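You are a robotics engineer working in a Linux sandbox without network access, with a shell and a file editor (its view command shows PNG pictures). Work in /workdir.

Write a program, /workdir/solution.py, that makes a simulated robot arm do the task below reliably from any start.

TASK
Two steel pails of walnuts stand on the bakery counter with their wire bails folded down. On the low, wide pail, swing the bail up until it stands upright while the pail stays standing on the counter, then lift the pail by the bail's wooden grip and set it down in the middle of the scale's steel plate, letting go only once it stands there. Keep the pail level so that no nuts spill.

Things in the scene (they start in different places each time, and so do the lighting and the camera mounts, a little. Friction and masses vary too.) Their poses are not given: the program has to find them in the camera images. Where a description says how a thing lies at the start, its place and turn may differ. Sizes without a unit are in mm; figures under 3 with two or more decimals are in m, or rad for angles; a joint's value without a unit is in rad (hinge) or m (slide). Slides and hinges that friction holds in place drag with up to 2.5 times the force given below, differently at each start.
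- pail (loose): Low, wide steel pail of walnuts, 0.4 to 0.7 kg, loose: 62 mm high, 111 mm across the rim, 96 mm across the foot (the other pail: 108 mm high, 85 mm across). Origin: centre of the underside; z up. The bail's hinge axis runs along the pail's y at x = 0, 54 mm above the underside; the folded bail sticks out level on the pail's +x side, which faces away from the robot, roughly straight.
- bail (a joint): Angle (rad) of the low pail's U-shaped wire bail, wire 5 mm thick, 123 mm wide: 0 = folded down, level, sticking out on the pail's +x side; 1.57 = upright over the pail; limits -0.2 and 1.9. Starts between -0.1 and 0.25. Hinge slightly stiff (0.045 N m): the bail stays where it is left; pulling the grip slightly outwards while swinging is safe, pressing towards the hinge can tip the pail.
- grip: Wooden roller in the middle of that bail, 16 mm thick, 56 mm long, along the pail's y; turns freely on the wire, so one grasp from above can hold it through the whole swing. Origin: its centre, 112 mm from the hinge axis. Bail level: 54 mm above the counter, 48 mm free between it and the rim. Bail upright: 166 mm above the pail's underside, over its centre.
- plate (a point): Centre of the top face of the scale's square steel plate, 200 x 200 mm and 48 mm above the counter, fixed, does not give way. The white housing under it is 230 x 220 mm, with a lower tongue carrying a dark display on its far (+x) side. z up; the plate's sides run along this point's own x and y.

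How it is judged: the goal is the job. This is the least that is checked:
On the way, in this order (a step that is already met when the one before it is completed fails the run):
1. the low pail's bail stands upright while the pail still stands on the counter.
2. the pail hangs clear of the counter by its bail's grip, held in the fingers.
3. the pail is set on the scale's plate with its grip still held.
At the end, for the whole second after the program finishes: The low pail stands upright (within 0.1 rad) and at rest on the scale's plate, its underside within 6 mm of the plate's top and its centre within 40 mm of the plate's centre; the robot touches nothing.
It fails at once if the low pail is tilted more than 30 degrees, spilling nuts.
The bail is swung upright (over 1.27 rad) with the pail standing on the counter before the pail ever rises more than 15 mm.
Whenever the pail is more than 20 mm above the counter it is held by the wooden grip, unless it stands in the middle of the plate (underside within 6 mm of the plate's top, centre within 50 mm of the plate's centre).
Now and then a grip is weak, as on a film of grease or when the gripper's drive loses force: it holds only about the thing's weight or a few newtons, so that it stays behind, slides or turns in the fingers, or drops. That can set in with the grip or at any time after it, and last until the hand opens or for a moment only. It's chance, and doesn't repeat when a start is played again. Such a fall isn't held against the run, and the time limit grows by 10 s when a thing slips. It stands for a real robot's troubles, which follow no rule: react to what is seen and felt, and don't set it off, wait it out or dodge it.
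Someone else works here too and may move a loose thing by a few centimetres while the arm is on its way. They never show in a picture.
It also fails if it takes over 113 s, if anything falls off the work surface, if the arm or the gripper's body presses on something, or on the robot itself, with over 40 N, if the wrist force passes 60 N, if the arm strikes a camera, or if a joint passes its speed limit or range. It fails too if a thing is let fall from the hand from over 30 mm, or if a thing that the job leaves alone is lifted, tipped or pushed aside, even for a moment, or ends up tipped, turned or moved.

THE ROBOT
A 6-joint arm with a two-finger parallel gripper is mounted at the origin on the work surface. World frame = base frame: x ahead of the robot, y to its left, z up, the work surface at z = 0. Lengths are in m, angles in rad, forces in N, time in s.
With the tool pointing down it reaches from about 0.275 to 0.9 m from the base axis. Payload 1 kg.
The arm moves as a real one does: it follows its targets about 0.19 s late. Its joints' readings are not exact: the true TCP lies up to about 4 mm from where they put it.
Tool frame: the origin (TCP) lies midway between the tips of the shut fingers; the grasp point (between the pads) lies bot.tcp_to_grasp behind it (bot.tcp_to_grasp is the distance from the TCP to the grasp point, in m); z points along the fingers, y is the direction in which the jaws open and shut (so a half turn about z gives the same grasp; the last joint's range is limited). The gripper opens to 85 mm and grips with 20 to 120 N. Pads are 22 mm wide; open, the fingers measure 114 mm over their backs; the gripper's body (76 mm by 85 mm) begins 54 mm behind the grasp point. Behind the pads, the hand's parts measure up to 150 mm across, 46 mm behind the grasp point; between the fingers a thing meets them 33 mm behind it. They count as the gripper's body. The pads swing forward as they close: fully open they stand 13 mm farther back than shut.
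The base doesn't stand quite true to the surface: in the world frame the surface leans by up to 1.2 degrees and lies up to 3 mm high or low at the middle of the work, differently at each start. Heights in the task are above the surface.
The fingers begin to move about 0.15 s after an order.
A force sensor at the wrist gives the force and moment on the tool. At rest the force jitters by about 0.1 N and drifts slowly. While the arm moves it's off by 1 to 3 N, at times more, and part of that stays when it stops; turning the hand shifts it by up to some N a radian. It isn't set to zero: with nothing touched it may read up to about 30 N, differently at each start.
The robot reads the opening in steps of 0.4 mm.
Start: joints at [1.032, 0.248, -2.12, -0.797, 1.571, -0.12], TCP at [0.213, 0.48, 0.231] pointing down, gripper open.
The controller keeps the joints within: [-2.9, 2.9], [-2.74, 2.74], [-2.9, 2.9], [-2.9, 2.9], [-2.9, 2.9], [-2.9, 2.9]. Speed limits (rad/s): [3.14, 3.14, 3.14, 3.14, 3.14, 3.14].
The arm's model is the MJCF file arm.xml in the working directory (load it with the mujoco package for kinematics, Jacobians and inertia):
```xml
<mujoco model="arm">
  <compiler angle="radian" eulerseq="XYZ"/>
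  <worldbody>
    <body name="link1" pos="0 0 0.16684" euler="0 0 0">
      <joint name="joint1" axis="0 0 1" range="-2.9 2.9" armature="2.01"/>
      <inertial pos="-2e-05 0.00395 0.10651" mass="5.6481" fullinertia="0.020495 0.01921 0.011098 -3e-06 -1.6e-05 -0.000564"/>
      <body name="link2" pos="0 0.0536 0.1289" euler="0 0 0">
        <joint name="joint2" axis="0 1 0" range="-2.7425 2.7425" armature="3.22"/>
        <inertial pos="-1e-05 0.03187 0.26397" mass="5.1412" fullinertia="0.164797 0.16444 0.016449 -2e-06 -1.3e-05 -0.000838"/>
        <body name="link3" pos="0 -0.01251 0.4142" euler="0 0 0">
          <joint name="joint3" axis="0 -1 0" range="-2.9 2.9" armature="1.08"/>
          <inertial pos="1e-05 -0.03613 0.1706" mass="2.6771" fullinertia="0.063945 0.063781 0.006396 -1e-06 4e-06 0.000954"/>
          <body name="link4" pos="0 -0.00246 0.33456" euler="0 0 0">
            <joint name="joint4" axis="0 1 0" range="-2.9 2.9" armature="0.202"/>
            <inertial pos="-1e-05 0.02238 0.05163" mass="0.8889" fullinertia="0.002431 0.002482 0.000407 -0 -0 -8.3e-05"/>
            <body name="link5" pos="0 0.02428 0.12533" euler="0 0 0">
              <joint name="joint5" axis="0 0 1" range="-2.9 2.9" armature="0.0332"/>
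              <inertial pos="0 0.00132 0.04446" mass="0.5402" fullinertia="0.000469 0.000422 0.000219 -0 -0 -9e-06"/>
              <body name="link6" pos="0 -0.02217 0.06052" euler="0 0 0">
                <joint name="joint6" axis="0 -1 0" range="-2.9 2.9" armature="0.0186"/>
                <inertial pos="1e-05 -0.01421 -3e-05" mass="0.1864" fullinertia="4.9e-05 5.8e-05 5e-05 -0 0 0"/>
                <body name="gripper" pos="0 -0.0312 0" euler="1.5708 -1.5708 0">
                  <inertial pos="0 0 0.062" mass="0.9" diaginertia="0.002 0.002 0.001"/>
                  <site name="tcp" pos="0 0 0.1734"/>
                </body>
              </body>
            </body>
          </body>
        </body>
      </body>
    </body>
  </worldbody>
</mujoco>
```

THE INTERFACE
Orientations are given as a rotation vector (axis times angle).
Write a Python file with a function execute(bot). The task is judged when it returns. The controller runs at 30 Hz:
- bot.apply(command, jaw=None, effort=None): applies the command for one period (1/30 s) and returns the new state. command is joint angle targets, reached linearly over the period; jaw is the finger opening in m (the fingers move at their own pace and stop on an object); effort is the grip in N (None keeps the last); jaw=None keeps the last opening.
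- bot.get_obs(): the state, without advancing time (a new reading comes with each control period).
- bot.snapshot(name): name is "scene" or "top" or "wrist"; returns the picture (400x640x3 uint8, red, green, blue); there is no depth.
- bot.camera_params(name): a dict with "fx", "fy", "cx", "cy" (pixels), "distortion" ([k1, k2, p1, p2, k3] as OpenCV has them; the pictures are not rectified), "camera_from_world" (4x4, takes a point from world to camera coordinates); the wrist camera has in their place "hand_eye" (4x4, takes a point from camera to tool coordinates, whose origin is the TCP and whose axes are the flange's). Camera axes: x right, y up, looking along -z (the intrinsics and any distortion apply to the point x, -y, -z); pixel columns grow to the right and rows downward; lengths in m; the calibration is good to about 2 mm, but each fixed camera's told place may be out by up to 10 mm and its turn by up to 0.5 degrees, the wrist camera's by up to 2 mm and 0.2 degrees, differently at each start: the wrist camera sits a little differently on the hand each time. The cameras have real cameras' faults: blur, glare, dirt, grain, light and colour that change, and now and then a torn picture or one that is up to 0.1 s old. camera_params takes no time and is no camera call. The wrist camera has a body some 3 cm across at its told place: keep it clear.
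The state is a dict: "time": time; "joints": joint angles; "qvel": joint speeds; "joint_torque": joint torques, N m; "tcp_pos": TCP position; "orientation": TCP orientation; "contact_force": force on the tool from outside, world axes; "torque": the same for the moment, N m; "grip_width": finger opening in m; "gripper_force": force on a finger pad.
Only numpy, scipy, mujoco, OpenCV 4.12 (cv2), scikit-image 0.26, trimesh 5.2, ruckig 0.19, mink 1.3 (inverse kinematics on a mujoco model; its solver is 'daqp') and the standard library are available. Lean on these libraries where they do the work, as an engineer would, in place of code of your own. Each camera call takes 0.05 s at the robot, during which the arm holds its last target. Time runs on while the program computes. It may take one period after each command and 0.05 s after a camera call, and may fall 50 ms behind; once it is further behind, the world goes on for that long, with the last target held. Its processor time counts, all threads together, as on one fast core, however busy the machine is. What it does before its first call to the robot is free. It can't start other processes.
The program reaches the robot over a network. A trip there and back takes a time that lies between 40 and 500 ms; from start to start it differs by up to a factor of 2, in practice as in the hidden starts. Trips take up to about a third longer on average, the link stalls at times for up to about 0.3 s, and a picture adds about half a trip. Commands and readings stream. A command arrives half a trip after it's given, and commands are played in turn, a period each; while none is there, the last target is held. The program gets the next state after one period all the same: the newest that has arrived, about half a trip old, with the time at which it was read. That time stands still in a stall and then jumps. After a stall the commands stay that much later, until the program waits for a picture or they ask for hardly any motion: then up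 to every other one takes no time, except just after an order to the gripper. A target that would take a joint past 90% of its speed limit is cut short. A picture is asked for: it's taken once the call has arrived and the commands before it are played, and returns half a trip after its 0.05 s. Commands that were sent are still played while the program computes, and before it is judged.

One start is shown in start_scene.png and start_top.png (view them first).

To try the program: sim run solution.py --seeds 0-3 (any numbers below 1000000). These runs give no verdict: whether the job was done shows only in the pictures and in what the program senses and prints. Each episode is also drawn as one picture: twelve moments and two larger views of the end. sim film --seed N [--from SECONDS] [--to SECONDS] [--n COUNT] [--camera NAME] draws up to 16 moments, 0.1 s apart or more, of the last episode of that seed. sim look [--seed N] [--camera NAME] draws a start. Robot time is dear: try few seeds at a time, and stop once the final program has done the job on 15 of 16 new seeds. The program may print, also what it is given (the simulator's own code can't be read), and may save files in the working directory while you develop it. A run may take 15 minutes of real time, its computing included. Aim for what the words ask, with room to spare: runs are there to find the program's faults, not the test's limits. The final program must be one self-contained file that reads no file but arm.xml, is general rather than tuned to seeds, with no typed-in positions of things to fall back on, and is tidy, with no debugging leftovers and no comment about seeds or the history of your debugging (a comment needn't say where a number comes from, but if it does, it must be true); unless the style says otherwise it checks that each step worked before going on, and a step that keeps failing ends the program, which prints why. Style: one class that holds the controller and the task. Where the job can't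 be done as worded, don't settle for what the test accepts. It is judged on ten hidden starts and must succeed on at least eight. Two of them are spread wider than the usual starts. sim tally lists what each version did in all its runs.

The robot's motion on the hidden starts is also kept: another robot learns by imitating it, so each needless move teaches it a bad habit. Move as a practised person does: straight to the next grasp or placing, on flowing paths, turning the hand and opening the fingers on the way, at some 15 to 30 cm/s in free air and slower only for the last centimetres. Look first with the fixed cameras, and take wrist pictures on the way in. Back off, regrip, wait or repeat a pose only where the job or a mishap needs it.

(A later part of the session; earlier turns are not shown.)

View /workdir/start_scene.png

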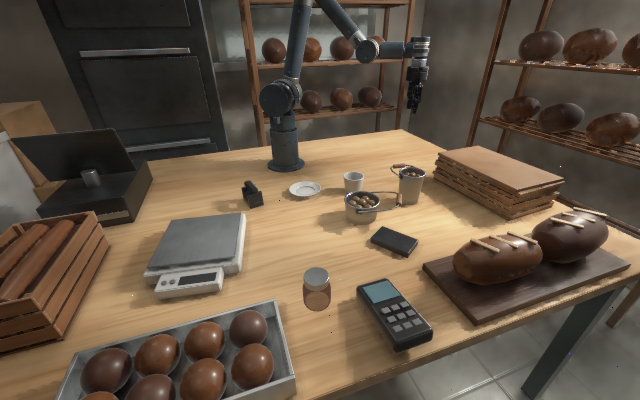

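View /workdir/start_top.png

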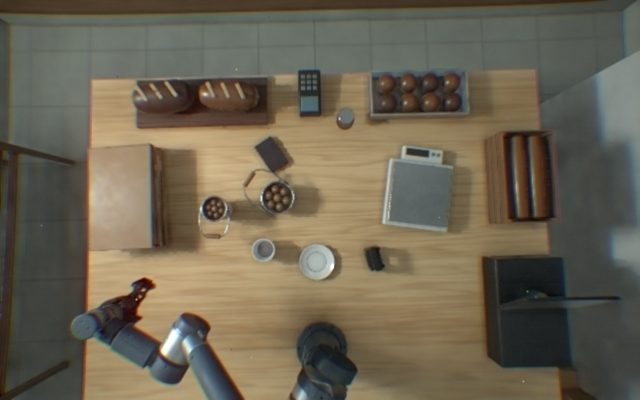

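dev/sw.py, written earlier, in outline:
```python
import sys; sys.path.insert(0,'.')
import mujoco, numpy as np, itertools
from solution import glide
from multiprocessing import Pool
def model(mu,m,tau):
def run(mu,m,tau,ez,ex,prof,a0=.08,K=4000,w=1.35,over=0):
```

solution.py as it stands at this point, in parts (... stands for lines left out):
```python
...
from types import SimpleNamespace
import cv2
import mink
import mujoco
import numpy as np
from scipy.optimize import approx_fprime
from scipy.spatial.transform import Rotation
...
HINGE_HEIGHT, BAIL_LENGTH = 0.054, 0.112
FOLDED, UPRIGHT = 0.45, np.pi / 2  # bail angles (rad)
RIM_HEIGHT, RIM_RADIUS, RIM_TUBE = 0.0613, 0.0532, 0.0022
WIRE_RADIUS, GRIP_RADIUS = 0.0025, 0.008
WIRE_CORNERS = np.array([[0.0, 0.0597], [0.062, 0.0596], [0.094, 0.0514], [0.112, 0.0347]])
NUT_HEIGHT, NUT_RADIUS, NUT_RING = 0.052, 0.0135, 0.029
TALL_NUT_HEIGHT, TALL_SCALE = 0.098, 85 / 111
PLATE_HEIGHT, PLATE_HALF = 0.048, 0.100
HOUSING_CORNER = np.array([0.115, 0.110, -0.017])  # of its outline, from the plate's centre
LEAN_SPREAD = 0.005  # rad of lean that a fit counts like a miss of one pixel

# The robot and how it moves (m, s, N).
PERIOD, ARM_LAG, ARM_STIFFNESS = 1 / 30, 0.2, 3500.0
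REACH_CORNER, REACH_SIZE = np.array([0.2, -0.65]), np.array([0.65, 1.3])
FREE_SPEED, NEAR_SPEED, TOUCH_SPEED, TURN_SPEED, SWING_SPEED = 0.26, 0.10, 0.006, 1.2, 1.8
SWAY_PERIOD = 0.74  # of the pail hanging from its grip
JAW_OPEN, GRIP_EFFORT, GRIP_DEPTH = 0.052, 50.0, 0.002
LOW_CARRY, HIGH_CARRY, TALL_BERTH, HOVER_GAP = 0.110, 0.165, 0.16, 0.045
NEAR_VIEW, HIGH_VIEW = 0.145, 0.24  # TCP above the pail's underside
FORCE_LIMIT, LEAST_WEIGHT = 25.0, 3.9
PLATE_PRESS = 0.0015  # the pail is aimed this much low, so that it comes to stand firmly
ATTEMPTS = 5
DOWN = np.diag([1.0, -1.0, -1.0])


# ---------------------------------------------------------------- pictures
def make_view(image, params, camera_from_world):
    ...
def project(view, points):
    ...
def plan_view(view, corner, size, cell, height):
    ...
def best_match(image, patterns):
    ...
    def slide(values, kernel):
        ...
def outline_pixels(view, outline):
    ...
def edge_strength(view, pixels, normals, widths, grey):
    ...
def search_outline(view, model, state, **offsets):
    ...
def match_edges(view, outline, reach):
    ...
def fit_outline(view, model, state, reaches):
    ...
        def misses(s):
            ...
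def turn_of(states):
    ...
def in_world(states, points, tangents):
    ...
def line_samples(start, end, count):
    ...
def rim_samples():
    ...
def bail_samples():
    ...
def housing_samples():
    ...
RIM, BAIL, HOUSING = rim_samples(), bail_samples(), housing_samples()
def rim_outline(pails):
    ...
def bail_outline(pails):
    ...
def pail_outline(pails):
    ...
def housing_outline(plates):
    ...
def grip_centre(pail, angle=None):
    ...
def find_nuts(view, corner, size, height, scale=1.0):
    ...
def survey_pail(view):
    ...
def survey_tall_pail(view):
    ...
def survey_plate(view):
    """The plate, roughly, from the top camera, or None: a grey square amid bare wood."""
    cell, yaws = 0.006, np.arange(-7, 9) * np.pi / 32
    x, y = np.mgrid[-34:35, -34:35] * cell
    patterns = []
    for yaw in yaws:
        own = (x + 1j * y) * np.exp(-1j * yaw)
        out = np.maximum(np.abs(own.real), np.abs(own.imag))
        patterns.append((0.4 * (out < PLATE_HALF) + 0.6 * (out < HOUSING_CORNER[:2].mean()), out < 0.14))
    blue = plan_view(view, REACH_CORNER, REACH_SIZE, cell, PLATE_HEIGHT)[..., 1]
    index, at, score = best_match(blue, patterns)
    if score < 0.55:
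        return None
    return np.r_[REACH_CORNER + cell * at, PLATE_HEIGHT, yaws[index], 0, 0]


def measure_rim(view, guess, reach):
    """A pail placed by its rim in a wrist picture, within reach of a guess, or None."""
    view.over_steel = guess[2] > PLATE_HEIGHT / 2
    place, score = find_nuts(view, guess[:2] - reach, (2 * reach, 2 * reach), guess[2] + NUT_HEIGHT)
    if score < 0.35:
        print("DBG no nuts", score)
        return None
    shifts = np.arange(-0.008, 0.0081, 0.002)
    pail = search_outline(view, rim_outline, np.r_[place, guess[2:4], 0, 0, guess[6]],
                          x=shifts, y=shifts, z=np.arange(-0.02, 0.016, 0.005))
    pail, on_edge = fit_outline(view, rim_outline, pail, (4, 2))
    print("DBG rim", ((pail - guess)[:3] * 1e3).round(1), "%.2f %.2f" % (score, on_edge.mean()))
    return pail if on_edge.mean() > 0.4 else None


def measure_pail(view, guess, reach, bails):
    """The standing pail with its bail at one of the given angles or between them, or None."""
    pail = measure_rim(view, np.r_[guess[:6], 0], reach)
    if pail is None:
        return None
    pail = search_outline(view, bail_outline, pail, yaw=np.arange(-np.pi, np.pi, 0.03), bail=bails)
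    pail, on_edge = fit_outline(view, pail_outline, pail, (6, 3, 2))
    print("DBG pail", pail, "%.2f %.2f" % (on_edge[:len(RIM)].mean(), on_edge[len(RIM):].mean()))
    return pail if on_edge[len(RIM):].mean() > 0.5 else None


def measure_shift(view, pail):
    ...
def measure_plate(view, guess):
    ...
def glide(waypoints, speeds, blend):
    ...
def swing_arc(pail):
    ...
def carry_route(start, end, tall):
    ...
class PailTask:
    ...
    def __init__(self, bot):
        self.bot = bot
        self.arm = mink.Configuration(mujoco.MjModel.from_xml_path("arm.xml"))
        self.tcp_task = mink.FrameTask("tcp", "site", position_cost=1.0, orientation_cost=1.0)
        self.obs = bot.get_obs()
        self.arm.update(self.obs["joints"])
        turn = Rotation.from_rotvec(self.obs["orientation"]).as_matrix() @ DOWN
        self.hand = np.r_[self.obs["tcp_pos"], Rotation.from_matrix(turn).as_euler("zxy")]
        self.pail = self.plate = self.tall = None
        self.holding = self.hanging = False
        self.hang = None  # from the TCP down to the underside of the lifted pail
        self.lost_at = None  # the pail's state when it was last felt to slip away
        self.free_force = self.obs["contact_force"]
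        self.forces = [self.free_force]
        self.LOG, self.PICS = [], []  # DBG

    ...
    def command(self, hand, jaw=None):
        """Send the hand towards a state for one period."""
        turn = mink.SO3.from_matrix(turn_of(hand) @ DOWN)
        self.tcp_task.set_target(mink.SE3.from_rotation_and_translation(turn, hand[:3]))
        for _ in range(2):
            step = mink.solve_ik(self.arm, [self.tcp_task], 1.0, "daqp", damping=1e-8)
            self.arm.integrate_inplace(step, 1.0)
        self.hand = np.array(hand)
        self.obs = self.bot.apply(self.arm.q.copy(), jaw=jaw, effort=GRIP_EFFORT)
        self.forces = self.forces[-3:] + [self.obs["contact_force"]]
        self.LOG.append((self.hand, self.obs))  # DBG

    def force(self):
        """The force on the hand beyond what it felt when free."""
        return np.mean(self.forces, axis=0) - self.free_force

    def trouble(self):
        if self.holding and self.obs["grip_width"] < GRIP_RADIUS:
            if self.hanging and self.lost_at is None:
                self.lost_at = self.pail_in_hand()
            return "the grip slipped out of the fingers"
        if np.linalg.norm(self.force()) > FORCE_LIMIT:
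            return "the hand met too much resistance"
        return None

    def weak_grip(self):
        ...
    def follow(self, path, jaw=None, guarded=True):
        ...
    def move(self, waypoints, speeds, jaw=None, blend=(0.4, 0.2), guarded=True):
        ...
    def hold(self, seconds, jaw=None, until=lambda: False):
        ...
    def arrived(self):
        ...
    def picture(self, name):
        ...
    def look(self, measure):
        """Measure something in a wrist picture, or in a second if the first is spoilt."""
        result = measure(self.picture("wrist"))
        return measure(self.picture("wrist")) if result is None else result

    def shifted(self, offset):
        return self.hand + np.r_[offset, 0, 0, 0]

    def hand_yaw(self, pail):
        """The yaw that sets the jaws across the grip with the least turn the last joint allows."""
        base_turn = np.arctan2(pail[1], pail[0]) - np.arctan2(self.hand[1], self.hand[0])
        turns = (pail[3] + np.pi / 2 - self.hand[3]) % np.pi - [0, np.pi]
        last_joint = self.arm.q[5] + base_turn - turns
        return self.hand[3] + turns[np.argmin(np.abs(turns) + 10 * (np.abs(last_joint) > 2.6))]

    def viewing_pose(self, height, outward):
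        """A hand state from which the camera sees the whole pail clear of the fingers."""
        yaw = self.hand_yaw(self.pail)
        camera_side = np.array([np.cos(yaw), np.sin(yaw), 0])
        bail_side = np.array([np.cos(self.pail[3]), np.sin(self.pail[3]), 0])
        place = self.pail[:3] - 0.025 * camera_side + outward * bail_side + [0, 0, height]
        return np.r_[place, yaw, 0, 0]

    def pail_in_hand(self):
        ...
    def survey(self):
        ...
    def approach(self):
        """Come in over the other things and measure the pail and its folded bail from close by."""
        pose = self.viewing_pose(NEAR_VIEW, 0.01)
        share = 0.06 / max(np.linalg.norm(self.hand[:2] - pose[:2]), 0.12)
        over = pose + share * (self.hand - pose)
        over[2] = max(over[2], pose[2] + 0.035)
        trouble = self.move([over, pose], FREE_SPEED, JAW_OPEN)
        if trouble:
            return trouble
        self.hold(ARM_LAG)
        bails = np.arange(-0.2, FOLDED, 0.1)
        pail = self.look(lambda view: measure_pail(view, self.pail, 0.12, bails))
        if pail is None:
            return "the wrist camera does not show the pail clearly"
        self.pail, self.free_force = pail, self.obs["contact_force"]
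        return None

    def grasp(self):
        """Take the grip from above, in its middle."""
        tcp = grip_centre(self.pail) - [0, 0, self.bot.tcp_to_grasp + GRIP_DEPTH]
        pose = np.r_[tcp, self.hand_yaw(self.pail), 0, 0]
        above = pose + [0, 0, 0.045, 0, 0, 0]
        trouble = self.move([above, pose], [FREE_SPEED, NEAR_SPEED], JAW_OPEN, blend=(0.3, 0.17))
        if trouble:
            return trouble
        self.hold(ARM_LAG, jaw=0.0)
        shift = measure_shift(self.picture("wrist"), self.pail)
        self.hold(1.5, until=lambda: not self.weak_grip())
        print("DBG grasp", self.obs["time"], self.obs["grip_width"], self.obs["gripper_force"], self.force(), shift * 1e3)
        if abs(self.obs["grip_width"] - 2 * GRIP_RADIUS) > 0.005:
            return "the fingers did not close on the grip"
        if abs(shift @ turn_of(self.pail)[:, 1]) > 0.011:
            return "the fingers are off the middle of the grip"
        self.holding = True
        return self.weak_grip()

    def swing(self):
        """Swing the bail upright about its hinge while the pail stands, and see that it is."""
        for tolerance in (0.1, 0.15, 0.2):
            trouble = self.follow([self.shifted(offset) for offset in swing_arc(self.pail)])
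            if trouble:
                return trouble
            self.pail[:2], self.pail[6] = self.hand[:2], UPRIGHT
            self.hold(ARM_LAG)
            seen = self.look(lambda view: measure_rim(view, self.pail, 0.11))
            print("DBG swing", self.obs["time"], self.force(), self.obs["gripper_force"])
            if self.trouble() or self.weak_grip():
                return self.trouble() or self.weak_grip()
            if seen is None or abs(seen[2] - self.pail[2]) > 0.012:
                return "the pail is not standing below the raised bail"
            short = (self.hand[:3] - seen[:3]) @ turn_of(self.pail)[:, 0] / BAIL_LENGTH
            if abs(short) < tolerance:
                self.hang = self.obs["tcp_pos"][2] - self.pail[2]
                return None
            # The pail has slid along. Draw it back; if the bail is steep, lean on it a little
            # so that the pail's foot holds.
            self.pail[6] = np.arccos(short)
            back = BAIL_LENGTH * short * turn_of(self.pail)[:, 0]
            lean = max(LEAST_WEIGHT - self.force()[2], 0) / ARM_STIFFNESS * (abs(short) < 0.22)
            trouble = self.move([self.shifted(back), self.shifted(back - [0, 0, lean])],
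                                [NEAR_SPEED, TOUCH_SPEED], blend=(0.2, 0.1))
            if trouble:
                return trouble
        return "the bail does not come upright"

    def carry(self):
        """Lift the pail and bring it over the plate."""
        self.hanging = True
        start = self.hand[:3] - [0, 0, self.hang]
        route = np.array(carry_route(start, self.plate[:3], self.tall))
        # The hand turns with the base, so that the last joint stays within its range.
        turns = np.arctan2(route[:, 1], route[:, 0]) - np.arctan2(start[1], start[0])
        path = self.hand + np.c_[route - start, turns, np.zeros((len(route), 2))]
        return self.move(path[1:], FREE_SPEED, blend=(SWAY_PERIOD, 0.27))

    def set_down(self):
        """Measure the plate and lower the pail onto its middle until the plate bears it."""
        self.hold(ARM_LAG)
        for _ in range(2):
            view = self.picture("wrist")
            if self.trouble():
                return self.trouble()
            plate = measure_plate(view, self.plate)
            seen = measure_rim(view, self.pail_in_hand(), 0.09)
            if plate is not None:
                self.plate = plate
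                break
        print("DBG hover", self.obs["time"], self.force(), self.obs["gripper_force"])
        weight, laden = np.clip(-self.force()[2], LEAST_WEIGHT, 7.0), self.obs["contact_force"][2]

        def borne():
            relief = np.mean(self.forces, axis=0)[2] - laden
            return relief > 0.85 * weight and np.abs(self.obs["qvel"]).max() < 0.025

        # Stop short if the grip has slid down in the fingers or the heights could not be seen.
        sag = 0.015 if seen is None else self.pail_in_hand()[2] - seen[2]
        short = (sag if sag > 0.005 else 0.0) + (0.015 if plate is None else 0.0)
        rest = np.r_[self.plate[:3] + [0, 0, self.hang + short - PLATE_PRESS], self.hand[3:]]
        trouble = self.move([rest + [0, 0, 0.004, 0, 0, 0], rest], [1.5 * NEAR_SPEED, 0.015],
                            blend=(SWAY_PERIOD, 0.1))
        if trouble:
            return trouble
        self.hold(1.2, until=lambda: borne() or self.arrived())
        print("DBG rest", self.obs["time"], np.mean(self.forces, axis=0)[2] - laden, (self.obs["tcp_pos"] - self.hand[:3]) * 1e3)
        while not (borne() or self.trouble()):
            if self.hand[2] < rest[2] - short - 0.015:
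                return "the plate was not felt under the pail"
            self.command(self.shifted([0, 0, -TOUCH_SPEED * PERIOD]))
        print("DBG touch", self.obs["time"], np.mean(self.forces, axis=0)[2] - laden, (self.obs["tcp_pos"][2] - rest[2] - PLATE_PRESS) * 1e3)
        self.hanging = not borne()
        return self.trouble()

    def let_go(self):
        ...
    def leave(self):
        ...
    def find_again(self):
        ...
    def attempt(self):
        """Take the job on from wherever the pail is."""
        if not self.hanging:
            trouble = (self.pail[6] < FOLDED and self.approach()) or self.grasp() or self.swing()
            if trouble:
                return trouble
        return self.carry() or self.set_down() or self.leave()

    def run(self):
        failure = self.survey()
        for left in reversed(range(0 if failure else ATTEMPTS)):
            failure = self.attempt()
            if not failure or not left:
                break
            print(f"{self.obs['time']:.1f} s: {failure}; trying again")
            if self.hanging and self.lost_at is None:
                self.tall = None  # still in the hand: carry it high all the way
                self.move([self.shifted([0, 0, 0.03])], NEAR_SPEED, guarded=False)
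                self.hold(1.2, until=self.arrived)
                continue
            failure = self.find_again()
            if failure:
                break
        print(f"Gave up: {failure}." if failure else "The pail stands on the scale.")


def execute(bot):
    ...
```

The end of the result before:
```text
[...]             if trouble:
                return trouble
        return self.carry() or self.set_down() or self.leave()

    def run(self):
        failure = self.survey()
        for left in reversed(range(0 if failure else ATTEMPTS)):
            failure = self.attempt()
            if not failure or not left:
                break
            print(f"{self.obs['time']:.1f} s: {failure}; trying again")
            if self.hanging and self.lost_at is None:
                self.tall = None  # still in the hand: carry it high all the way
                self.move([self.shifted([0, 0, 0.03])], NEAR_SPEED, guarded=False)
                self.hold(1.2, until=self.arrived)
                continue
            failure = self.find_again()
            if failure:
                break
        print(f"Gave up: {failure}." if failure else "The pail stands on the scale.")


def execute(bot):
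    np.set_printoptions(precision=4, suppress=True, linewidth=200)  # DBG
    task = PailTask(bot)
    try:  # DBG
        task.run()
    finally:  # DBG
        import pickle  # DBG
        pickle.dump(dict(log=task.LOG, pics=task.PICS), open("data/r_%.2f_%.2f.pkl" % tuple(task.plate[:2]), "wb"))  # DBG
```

```bash
cd /workdir; python - <<'E'
s=open('solution.py').read()
def rep(a,b):
    global s
    assert s.count(a)==1,(a,s.count(a)); s=s.replace(a,b)
a=s.index("            short = (self.hand[:3] - seen"); b=s.index('        return "the bail does not come upright"')
s=s[:a]+'''            outward = turn_of(self.pail)[:, 0]
            self.trail = (self.hand[:3] - seen[:3]) @ outward
            if abs(self.trail) < tolerance * BAIL_LENGTH:
                self.hang = self.obs["tcp_pos"][2] - self.pail[2]
                return None
            # The pail has slid along with the bail: draw it back and swing the rest.
            self.pail[6] = np.arccos(np.clip(self.trail / BAIL_LENGTH, -1, 1))
            trouble = self.move([self.shifted(self.trail * outward)], NEAR_SPEED, blend=(0.2, 0.1))
            if trouble:
                return trouble
'''+s[b:]
rep("(0.1, 0.15, 0.2):","(0.12, 0.2, 0.25):  # rad")
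rep("PERIOD, ARM_LAG, ARM_STIFFNESS = 1 / 30, 0.2, 3500.0","PERIOD, ARM_LAG = 1 / 30, 0.2")
rep("        self.lost_at = None  #","        self.trail = None  # how far the pail stood behind its grip when the bail was up\n        self.lost_at = None  #")
rep('''        return self.move(path[1:], FREE''','''        self.pail[3] += turns[-1]
        return self.move(path[1:], FREE''')
rep('''        weight, laden = np.clip(-self.force()[2], LEAST_WEIGHT, 7.0), self.obs["contact_force"][2]
''','''        if seen is None and -self.force()[2] < LEAST_WEIGHT / 2:
            self.lost_at = self.pail
            return "the pail is neither seen nor felt in the hand"
        weight = np.clip(-self.force()[2], LEAST_WEIGHT, MOST_WEIGHT)
        laden = self.obs["contact_force"][2]
''')
rep("FORCE_LIMIT, LEAST_WEIGHT = 25.0, 3.9","FORCE_LIMIT, LEAST_WEIGHT, MOST_WEIGHT = 25.0, 3.9, 6.9")
rep('''        rest = np.r_[self.plate[:3] + [0, 0, self.hang + short - PLATE_PRESS], self.hand[3:]]
''','''        middle = self.plate[:3] + self.trail * turn_of(self.pail)[:, 0]
        rest = np.r_[middle + [0, 0, self.hang + short - PLATE_PRESS], self.hand[3:]]
''')
rep('''    if pail is None:
        return None
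    pail = search_outline(view, bail''','''    if pail is None or abs(pail[2] - guess[2]) > 0.022:
        return None
    pail = search_outline(view, bail''')
rep('''    def hand_yaw(self, pail):
        """The yaw that sets the jaws across the grip with the least turn the last joint allows."""
        base_turn = np.arctan2(pail[1], pail[0]) - np.arctan2(self.hand[1], self.hand[0])
        turns = (pail[3] + np.pi / 2 - self.hand[3]) % np.pi - [0, np.pi]
        last_joint = self.arm.q[5] + base_turn - turns
        return self.hand[3] + turns[np.argmin(np.abs(turns) + 10 * (np.abs(last_joint) > 2.6))]
''','''    def hand_yaw(self, limit):
        """The nearest yaw that sets the jaws across the grip, the last joint within a limit."""
        base_turn = np.arctan2(self.pail[1], self.pail[0]) - np.arctan2(self.hand[1], self.hand[0])
        turns = (self.pail[3] + np.pi / 2 - self.hand[3]) % np.pi - [0, np.pi]
        last_joint = self.arm.q[5] + base_turn - turns
        return self.hand[3] + turns[np.argmin(np.abs(turns) + 10 * (np.abs(last_joint) > limit))]
''')
rep("yaw = self.hand_yaw(self.pail)","yaw = self.hand_yaw(2.55)")
rep("self.hand_yaw(self.pail), 0, 0]","self.hand_yaw(2.8), 0, 0]")
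rep('''        patterns.append((0.4 * (out < PLATE_HALF) + 0.6 * (out < HOUSING_CORNER[:2].mean()), out < 0.14))
''','''        pattern = 0.4 * (out < PLATE_HALF) + 0.6 * (out < HOUSING_CORNER[:2].mean())
        patterns.append((pattern, out < 0.14))
''')
rep('''        for _ in range(2):
            place, score = find_nuts(self.picture("wrist"), self.plate[:2] - 0.12, (0.24, 0.24),
                                     self.plate[2] + NUT_HEIGHT)
            print("DBG end", self.obs["time"], (place - self.plate[:2]) * 1e3, score)
            if score > 0.38 and np.linalg.norm(place - self.plate[:2]) < 0.035:
                return None
        return "the pail is not seen in the middle of the plate"
''','''        seen = self.look(lambda view: measure_rim(view, self.pail, 0.12))
        off = np.inf if seen is None else np.linalg.norm(seen[:2] - self.plate[:2])
        if off > 0.035:
            return "the pail is not seen in the middle of the plate"
        print(f"{self.obs['time']:.1f} s: the pail stands {1e3 * off:.0f} mm from the plate's centre")
        return None
''')
a=s.index("    def run(self)")
s=s[:a]+'''    def recover(self):
        """Get ready for another attempt."""
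        if not self.hanging or self.lost_at is not None:
            return self.find_again()
        self.tall = None  # the pail is still in the hand: carry it high all the way
        self.move([self.shifted([0, 0, 0.03])], NEAR_SPEED, guarded=False)
        self.hold(1.2, until=self.arrived)
        return None

    def run(self):
        """Do the job; return None, or why it was given up."""
        failure = self.survey()
        if failure:
            return failure
        trouble = self.attempt()
        for _ in range(ATTEMPTS - 1):
            if not trouble:
                break
            print(f"{self.obs['time']:.1f} s: {trouble}; trying again")
            failure = self.recover()
            if failure:
                return failure
            trouble = self.attempt()
        return trouble


def execute(bot):
    failure = PailTask(bot).run()
    if failure:
        print(f"Gave up: {failure}.")
'''
rep('''    def trouble(self):
''','''    def trouble(self):
        """What the readings show to be wrong, or None. Notes where a carried pail was lost."""
''')
rep('''        self.hanging = not borne()
        return self.trouble()''','''        return self.trouble()''')
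rep('''        print("DBG no nuts", score)\n''','')
open('dev/solution_dbg.py','w').write(s)
open('solution.py','w').write(''.join(l for l in s.splitlines(True) if 'DBG' not in l))
E
awk 'length>100{print FILENAME": "FNR}' solution.py; sed -n 312,415p solution.py
cat > dev/fault_tail.py <<'E'

_Base = PailTask
class PailTask(_Base):
    fired = False; n = 0; mode = None
    def survey(self):
        np.set_printoptions(precision=4, suppress=True, linewidth=200)
        r = super().survey(); self.mode = MODES[int(np.argmin([abs(self.pail[1] - y) for y in YS]))]; print("FAULT", self.mode); self.p0=self.pail.copy(); return r
    def command(self, hand, jaw=None):
        if not self.fired and self.holding and self.hanging:
            d=np.linalg.norm(hand[:2]-self.p0[:2])
            if (self.mode == 'drop' and d>0.03) or (self.mode == 'plate' and np.linalg.norm(hand[:2]-self.plate[:2])<.03):
                self.fired = True; self.n = 9; jaw = 0.024
        elif self.n:
            self.n -= 1
            if not self.n and self.holding: jaw = 0.0
        super().command(hand, jaw)
E
(cat dev/solution_dbg.py; echo "YS=[0.39,0.05]; MODES=['drop','plate']"; cat dev/fault_tail.py) > dev/fault.py; sim run dev/fault.py --seeds 28,16 | grep -v -e survey -e printed
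```

```text
solution.py: 629
    pail, on_edge = fit_outline(view, pail_outline, pail, (6, 3, 2))
    return pail if on_edge[len(RIM):].mean() > 0.5 else None


def measure_shift(view, pail):
    """How far the pail, seen in part from the gripping pose, is from where it was."""
    shifts = np.arange(-0.036, 0.0361, 0.002)
    return (search_outline(view, pail_outline, pail, x=shifts, y=shifts) - pail)[:3]


def measure_plate(view, guess):
    """The plate from the outline of its housing in a wrist picture, near a guess, or None."""
    shifts = np.arange(-0.033, 0.034, 0.003)
    plate = search_outline(view, housing_outline, guess, x=shifts, y=shifts, yaw=[-0.04, 0, 0.04])
    plate, on_edge = fit_outline(view, housing_outline, plate, (12, 6, 3, 2))
    return plate if on_edge.mean() > 0.5 else None


# ---------------------------------------------------------------- paths

def glide(waypoints, speeds, blend):
    """Samples, one a period, of a smooth motion through waypoints from rest to rest.

    Each leg is run at its own speed and the whole is averaged over the blend times. That
    rounds the corners, and a blend as long as a pendulum's period leaves it at rest.
    """
    waypoints = np.array(waypoints, float)
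    legs = np.linalg.norm(np.diff(waypoints, axis=0)[:, :3], axis=1) / speeds
    if waypoints.shape[1] > 3:
        legs = np.maximum(legs, np.abs(np.diff(waypoints[:, 3])) / TURN_SPEED)
    times = np.r_[0, np.cumsum(legs + 1e-6)]
    kernel = np.convolve(*(np.ones(round(seconds / PERIOD)) for seconds in blend))
    ticks = np.arange(2 - len(kernel), times[-1] / PERIOD + len(kernel)) * PERIOD
    return np.stack([np.convolve(np.interp(ticks, times, column), kernel / kernel.sum(), "valid")
                     for column in waypoints.T], axis=1)


def swing_arc(pail):
    """The grip's displacement, one sample a period, as the bail is swung upright.

    A light pail with a stiff hinge tips if the low bail is pushed towards it, and is dragged
    along if the high bail takes its weight. So the arc first pulls a little, then eases off.
    """
    angles = glide([[pail[6]], [UPRIGHT]], SWING_SPEED, (0.4, 0.2))[:, 0]
    grips = np.array([grip_centre(pail, angle) for angle in angles])
    outward = (grips - pail[:3] - [0, 0, HINGE_HEIGHT]) / BAIL_LENGTH
    pull = np.interp(angles, [0.7, 1.2, UPRIGHT], [0.0018, 0.0006, -0.0007])
    onset = np.minimum(np.arange(len(angles)) * PERIOD / 0.45, 1)
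    return grips - grips[0] + (onset * pull)[:, None] * outward


def carry_route(start, end, tall):
    """Waypoints of the pail's underside from where it stands to just above the plate."""
    counter = min(start[2], end[2] - PLATE_HEIGHT)
    low = max(counter + LOW_CARRY, start[2] + 0.02)
    line = np.linspace(start[:2], end[:2], 50)
    if tall is not None:
        # The other pail's bail sticks out towards the robot.
        line = line[np.linalg.norm(line - tall + [0.025, 0], axis=1) < TALL_BERTH]
    over = [[*point, counter + HIGH_CARRY] for point in (*line[:1], *line[-1:])]
    return [start, [*start[:2], low], *over, end + [0, 0, HOVER_GAP]]


# ---------------------------------------------------------------- the robot at work

class PailTask:
    """The arm's controller and the steps of the job. A step returns None or what went wrong."""

    def __init__(self, bot):
        self.bot = bot
        self.arm = mink.Configuration(mujoco.MjModel.from_xml_path("arm.xml"))
        self.tcp_task = mink.FrameTask("tcp", "site", position_cost=1.0, orientation_cost=1.0)
        self.obs = bot.get_obs()
        self.arm.update(self.obs["joints"])
        turn = Rotation.from_rotvec(self.obs["orientation"]).as_matrix() @ DOWN
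        self.hand = np.r_[self.obs["tcp_pos"], Rotation.from_matrix(turn).as_euler("zxy")]
        self.pail = self.plate = self.tall = None
        self.holding = self.hanging = False
        self.hang = None  # from the TCP down to the underside of the lifted pail
        self.trail = None  # how far the pail stood behind its grip when the bail was up
        self.lost_at = None  # the pail's state when it was last felt to slip away
        self.free_force = self.obs["contact_force"]
        self.forces = [self.free_force]

    # ------------------------------------------------------------ controller

    def command(self, hand, jaw=None):
        """Send the hand towards a state for one period."""
        turn = mink.SO3.from_matrix(turn_of(hand) @ DOWN)
        self.tcp_task.set_target(mink.SE3.from_rotation_and_translation(turn, hand[:3]))
        for _ in range(2):
            step = mink.solve_ik(self.arm, [self.tcp_task], 1.0, "daqp", damping=1e-8)
            self.arm.integrate_inplace(step, 1.0)
        self.hand = np.array(hand)
        self.obs = self.bot.apply(self.arm.q.copy(), jaw=jaw, effort=GRIP_EFFORT)
        self.forces = self.forces[-3:] + [self.obs["contact_force"]]

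    def force(self):
        """The force on the hand beyond what it felt when free."""
        return np.mean(self.forces, axis=0) - self.free_force

    def trouble(self):
        """What the readings show to be wrong, or None. Notes where a carried pail was lost."""
        if self.holding and self.obs["grip_width"] < GRIP_RADIUS:
seed 28: ran (35.63 s, 0.79 s of it while the program computed)
  peaks (forces smoothed over 0.04 s; joint_speed as a share of its limit): {'wrist_N': 7.24, 'joint_speed': 0.24}
    FAULT drop
    DBG rim [  5.5 -11.7   0.4] 0.57 0.65
    DBG pail [ 0.4176  0.3952 -0.0011 -0.0915  0.0037  0.0006 -0.0515] 0.68 0.86
    DBG grasp 5.7417 0.014467 48.62814903259277 [ 0.5671 -1.2608 -0.0094] [-2.  0.  0.]
    DBG rim [-15.7   3.1   2.5] 0.46 0.65
    DBG swing 8.3417 [ 1.2196 -0.3684  1.5636] 48.95245850086212
    DBG rim [-23.4   3.2   2.9] 0.38 0.58
    DBG swing 10.4833 [ 0.5191 -0.4179 -2.0512] 48.67179214954376
    DBG rim [-17.9   3.1   3.1] 0.39 0.60
    DBG swing 12.7583 [ 0.2688 -0.2131 -2.9776] 48.80690038204193
    14.8 s: the grip slipped out of the fingers; trying again
    DBG rim [-8.3 41.  -0.3] 0.51 0.88
    DBG pail [ 0.4158  0.3575 -0.0006 -0.3951 -0.0019  0.0015  1.3648] 0.85 0.59
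    DBG grasp 20.3 0.014467 48.60795021057129 [-0.264  -0.1623  0.8433] [ 0. -2.  0.]
    DBG rim [-20.9   6.6   1.8] 0.54 0.63
    DBG swing 22.0417 [ 1.7667 -0.569   5.0988] 49.094608426094055
    DBG rim [-17.    4.5   2.8] 0.56 0.60
    DBG swing 24.3083 [ 0.4339 -0.5616 -2.2076] 48.72632682323456
    DBG plate [ 0.4597 -0.3405  0.0456  0.1555  0.0007 -0.0022] [  1.7048 -20.5097  -2.3765] 0.6388888888888888
    DBG rim [-1.4  7.6 -1.7] 0.55 0.57
    DBG hover 29.4083 [-0.2126  0.3003 -4.3602] 48.7222158908844
    DBG rest 32.0167 3.7221288976036027 [ 0.7894 -0.719   1.1391]
    DBG touch 32.0167 3.7221288976036027 -0.36085307318525645
    DBG rim [-1.3 15.4  1.6] 0.57 0.77
    34.1 s: the pail stands 4 mm from the plate's centre
seed 16: ran (29.77 s, 0.74 s of it while the program computed)
  peaks (forces smoothed over 0.04 s; joint_speed as a share of its limit): {'wrist_N': 10.97, 'joint_speed': 0.25}; upsets: ['pail was moved 20 mm at 3.4 s']
    FAULT plate
    DBG rim [22.6  1.1  1.1] 0.74 0.85
    DBG pail [ 0.5938  0.0482  0.0006  0.1106  0.0023 -0.0011  0.125 ] 0.82 0.93
    DBG grasp 7.2833 0.014467 48.763675689697266 [ 0.1844 -0.2164  0.2406] [-2.  2.  0.]
    DBG rim [-2.2  2.5  1.6] 0.50 0.73
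    DBG swing 9.75 [ 0.6961  0.594  -3.3784] 48.74017775058746
    13.8 s: the grip slipped out of the fingers; trying again
    DBG rim [10.2  9.   2.6] 0.54 0.77
    DBG pail [ 0.5702 -0.3108  0.0499 -0.5986 -0.0011  0.0011  1.5454] 0.72 0.74
    DBG grasp 18.7583 0.014467 48.70546102523804 [-0.6199  0.0434  0.6154] [0. 0. 0.]
    DBG rim [-0.7 -0.7  3. ] 0.52 0.55
    DBG swing 20.4333 [ 1.1727 -0.7352  8.7614] 49.44038987159729
    DBG plate [ 0.5665 -0.3209  0.0513 -0.1755 -0.0021  0.0002] [ 6.5086 -0.8636  3.2663] 0.7222222222222222
    DBG rim [-1.5  0.6  2. ] 0.54 0.52
    DBG hover 22.775 [ 0.1691 -0.3138 -6.22  ] 48.751487731933594
    DBG rest 25.0083 0.9101887426319388 [ 0.2462 -0.1074  0.5243]
    DBG touch 25.9583 5.54842456863231 -1.0698105389585753
    DBG rim [ 1.1 -2.   1.6] 0.57 0.73
    28.2 s: the pail stands 3 mm from the plate's centre
seed 16 drawn, picture: /workdir/pics/film_36_16.png
seed 28 drawn, picture: /workdir/pics/film_36_28.png
2 run
```

```bash
cd /workdir; sed -i 's/over=0)/over=0,bl=(.4,.2))/; s/,w,(.4,.2))/,w,bl)/' dev/sw.py; cat > dev/sw6.py <<'E'
from sw import *
def job(a):
    kn,w,over,bl=a; r=np.random.default_rng(1); out=[]
    for k in range(240):
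        mu=r.uniform(.18,.24) if k<120 else r.uniform(.24,.7)
        prof=lambda A:1e-3*np.interp(A,[.7,1.2,1.42,1.571],kn)*np.minimum(np.arange(len(A))/13.5,1)
        out.append(run(mu,r.uniform(.4,.48),r.uniform(.095,.1125),r.normal(-.0003,.0011),r.normal(0,.0005),prof,r.uniform(-.1,.25),4000,w,over,bl))
    R=abs(np.array(out)); return 'slick short p50/90 %s tilt %.1f | other short p90 %.2f tilt p90/max %.1f %.1f F %.0f'%(np.percentile(R[:120,0],[50,90]).round(2),R[:120,2].max(),np.percentile(R[120:,0],90),np.percentile(R[120:,2],90),R[120:,2].max(),R[:,3].max())
X=[([1.8,.6,-.2,-.7],1.8,0,(.4,.2)),([1.8,1.2,.6,-.7],1.8,0,(.4,.2)),([1.8,1.2,.6,-.7],2.4,0,(.3,.2)),([1.8,1.2,.6,-.7],2.4,.05,(.3,.2)),([1.8,1.2,.6,-1.5],2.4,.08,(.3,.2)),([2.5,2.5,1.5,-1],2.4,.04,(.3,.2)),([1.8,.6,-.2,-.7],2.4,.04,(.3,.2)),([1.8,1.2,.6,-1.2],1.8,.06,(.4,.2))]
if __name__=='__main__':
    for x,r in zip(X,Pool(4).map(job,X)): print(x,r)
E
python dev/sw6.py
```

```text
([1.8, 0.6, -0.2, -0.7], 1.8, 0, (0.4, 0.2)) slick short p50/90 [0.12 0.27] tilt 9.6 | other short p90 0.02 tilt p90/max 2.9 6.7 F 11
([1.8, 1.2, 0.6, -0.7], 1.8, 0, (0.4, 0.2)) slick short p50/90 [0.11 0.34] tilt 10.9 | other short p90 0.02 tilt p90/max 4.2 7.9 F 12
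([1.8, 1.2, 0.6, -0.7], 2.4, 0, (0.3, 0.2)) slick short p50/90 [0.08 0.23] tilt 7.4 | other short p90 0.02 tilt p90/max 3.9 6.6 F 12
([1.8, 1.2, 0.6, -0.7], 2.4, 0.05, (0.3, 0.2)) slick short p50/90 [0.06 0.19] tilt 7.2 | other short p90 0.07 tilt p90/max 3.9 6.6 F 12
([1.8, 1.2, 0.6, -1.5], 2.4, 0.08, (0.3, 0.2)) slick short p50/90 [0.07 0.15] tilt 6.9 | other short p90 0.11 tilt p90/max 3.8 6.5 F 16
([2.5, 2.5, 1.5, -1], 2.4, 0.04, (0.3, 0.2)) slick short p50/90 [0.06 0.22] tilt 8.8 | other short p90 0.09 tilt p90/max 5.6 8.4 F 13
([1.8, 0.6, -0.2, -0.7], 2.4, 0.04, (0.3, 0.2)) slick short p50/90 [0.05 0.18] tilt 5.2 | other short p90 0.06 tilt p90/max 2.7 5.3 F 12
([1.8, 1.2, 0.6, -1.2], 1.8, 0.06, (0.4, 0.2)) slick short p50/90 [0.07 0.29] tilt 10.9 | other short p90 0.09 tilt p90/max 4.2 7.9 F 14
```

```bash
cd /workdir; for f in solution.py dev/solution_dbg.py; do python - $f <<'E'
import sys
f=sys.argv[1]; s=open(f).read()
def rep(a,b):
    global s
    assert s.count(a)==1,(a,s.count(a)); s=s.replace(a,b)
rep("0.006, 1.2, 1.8","0.006, 1.2, 2.3")
rep("glide([[pail[6]], [UPRIGHT]], SWING_SPEED, (0.4, 0.2))","glide([[pail[6]], [UPRIGHT + 0.025]], SWING_SPEED, (0.3, 0.2))")
rep('''along if the high bail takes its weight. So the arc first pulls a little, then eases off.
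''','''along if the high bail takes its weight. So the arc first pulls a little, then eases off,
    and is brisk, which leaves the pail little time to slide.
''')
rep("* PERIOD / 0.45, 1)","* PERIOD / 0.35, 1)")
rep("(0.12, 0.2, 0.25)","(0.18, 0.21, 0.24)")
rep('''f"{self.obs['time']:.1f} s: the pail stands {1e3 * off:.0f} mm from the plate's centre"''','''f"The pail stands {1e3 * off:.0f} mm from the plate's centre."''')
if 'dbg' in f: s=s.replace('''    failure = PailTask(bot).run()
''','''    np.set_printoptions(precision=4, suppress=True, linewidth=200); task = PailTask(bot); failure = task.run()
    import pickle; pickle.dump(dict(log=task.LOG, pics=task.PICS), open("data/r_%.2f_%.2f.pkl" % tuple(task.plate[:2]), "wb"))
''')
open(f,'w').write(s)
E
done; mv data/r_* old/; sim run dev/solution_dbg.py --seeds 7,28,0 | grep -v -e survey -e printed; python - <<'E'
import pickle,numpy as np,glob
np.set_printoptions(precision=4,suppress=True,linewidth=200)
for f in glob.glob('data/r_*'):
    D=pickle.load(open(f,'rb')); P=D['pics']; L=D['log']; a,b=P[2][4],P[3][4]
    H=np.array([h[:3] for h,o in L[a:b]]); c=H[-1]-[0,0,.1113]; c[:2]+=(H[0]-H[-1])[:2]/np.linalg.norm((H[0]-H[-1])[:2])*.0028
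    pol=lambda p:(np.arcsin((p-c)[2]/np.linalg.norm(p-c)).round(2).item(),round(float(np.linalg.norm(p-c))*1e3-112,1))
    print(f,[pol(o['tcp_pos']) for h,o in L[a:b]][-22::2])
    F=np.array([o['contact_force'] for h,o in L[b:P[5][4]]]); print(F[P[4][4]-b:][:24:3].round(1).T)
E
```

```text
seed 7: ran (22.87 s, 0.56 s of it while the program computed)
  peaks (forces smoothed over 0.04 s; joint_speed as a share of its limit): {'wrist_N': 9.23, 'joint_speed': 0.26}
    DBG rim [-1.3 -0.  -0.5] 0.75 0.73
    DBG pail [ 0.4469  0.1102 -0.001  -0.0493  0.0058  0.      0.0758] 0.77 0.81
    DBG grasp 6.75 0.014467 48.633490204811096 [ 0.2154 -0.1885 -0.5579] [-4.  2.  0.]
    DBG rim [-20.    3.9   2.7] 0.57 0.67
    DBG swing 8.95 [ 0.6387  0.003  -1.837 ] 48.799885511398315
    DBG plate [ 0.4956 -0.2598  0.0431 -0.1249  0.0004 -0.0014] [ 1.6145 -5.8125 -4.9488] 0.6944444444444444
    DBG rim [  2.4  -1.7 -19.1] 0.66 0.57
    DBG hover 12.9 [ 0.1296  0.2074 -4.3252] 48.70974004268646
    DBG rest 14.8417 -0.08925981560966667 [ 0.12   -0.01    0.5258]
    DBG touch 19.1417 3.8458426121700313 -21.230749473711118
    DBG rim [-15.3  17.8   4.6] 0.61 0.68
    The pail stands 3 mm from the plate's centre.
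seed 28: ran (19.22 s, 0.43 s of it while the program computed)
  peaks (forces smoothed over 0.04 s; joint_speed as a share of its limit): {'wrist_N': 5.55, 'joint_speed': 0.24}
    DBG rim [  5.7 -11.6   0.9] 0.58 0.68
    DBG pail [ 0.4177  0.3952 -0.0008 -0.0925  0.004   0.0004 -0.0554] 0.60 0.84
    DBG grasp 5.75 0.014467 48.6229008436203 [ 0.6456 -1.172  -0.1534] [-2.  0.  0.]
    DBG rim [-18.6   3.    2.2] 0.40 0.60
    DBG swing 8.1333 [ 0.7791 -0.1531 -1.4011] 48.79535973072052
    DBG plate [ 0.4596 -0.3392  0.0453  0.1567 -0.0003 -0.0021] [  1.598  -19.1764  -2.6556] 0.8194444444444444
    DBG rim [ 0.9  1.8 -4.4] 0.49 0.55
    DBG hover 13.55 [-0.1943 -0.2009 -4.4072] 48.69590878486633
    DBG rest 15.525 4.423341590163858 [ 0.8141 -0.3536  2.171 ]
    DBG touch 15.525 4.423341590163858 0.6709819246435724
    DBG rim [-1.6 22.3  0.6] 0.57 0.80
    The pail stands 4 mm from the plate's centre.
seed 0: ran (20.32 s, 0.57 s of it while the program computed)
  peaks (forces smoothed over 0.04 s; joint_speed as a share of its limit): {'wrist_N': 12.33, 'joint_speed': 0.2}
    DBG rim [-11.1  -7.2   2.3] 0.70 0.83
    DBG pail [ 0.4941  0.226   0.0018 -0.5932  0.0057 -0.0017 -0.079 ] 0.75 0.93
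    DBG grasp 6.1917 0.014467 48.65050256252289 [-0.4964 -0.0147 -0.318 ] [-2.  2.  0.]
    DBG rim [ 5.2 -0.8  1.4] 0.57 0.67
    DBG swing 8.3083 [-0.043  -1.072   6.6196] 49.41052436828613
    DBG plate [ 0.5102 -0.339   0.0461  0.1772  0.0017  0.0011] [ -1.847  -12.9806  -1.931 ] 0.7777777777777778
    DBG rim [-0.2  7.  -5.3] 0.57 0.55
    DBG hover 12.75 [ 1.2431 -0.931  -4.4594] 48.69551360607147
    DBG rest 14.7833 -0.046890231422453965 [ 0.0612 -0.0592  0.4315]
    DBG touch 16.775 3.8330361284478975 -7.936369857386797
    DBG rim [-2.5 -4.5 -9.6] 0.61 0.47
    The pail stands 2 mm from the plate's centre.
seed 0 drawn, picture: /workdir/pics/film_39_0.png
seed 7 drawn, picture: /workdir/pics/film_39_7.png
seed 28 drawn, picture: /workdir/pics/film_39_28.png
3 run
data/r_0.51_-0.34.pkl [(-0.08, -0.3), (-0.08, -0.3), (-0.05, -0.3), (-0.05, -0.3), (0.02, 0.1), (0.12, 1.6), (0.37, 3.6), (0.51, 3.8), (0.55, 3.8), (0.57, 3.8), (0.71, 3.9)]
[[  4.1   4.2   4.2   4.3   4.1   4.1   4.    4. ]
 [  4.    3.5   3.7   4.    4.3   4.3   4.4   3.9]
 [-13.4 -13.3 -13.3 -13.4 -13.3 -13.3 -13.4 -13.3]]
data/r_0.46_-0.34.pkl [(-0.05, -0.1), (-0.05, -0.1), (-0.05, -0.1), (-0.05, -0.1), (-0.0, -0.4), (0.04, 0.9), (0.09, 2.4), (0.14, 1.7), (0.23, 1.7), (0.27, 2.1), (0.4, 2.9)]
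[[-5.1 -5.1 -5.  -5.  -5.  -5.1 -5.1 -5.2]
 [ 2.8  2.8  2.8  2.6  2.6  2.7  2.5  2.8]
 [ 3.8  3.7  3.8  3.7  3.7  3.7  3.8  3.8]]
data/r_0.50_-0.26.pkl [(0.08, 0.1), (0.08, 0.1), (0.08, 0.1), (0.08, 0.1), (0.08, -0.2), (0.12, -0.3), (0.19, 0.8), (0.36, 1.5), (0.5, 1.9), (0.74, 3.0), (0.87, 2.9)]
[[ 1.4  1.3  1.6  1.9  1.8  1.8  1.6  1.3]
 [-4.4 -4.5 -4.7 -4.8 -5.  -4.9 -4.7 -4.6]
 [-3.7 -3.8 -3.8 -3.7 -3.7 -3.8 -3.7 -3.7]]
```

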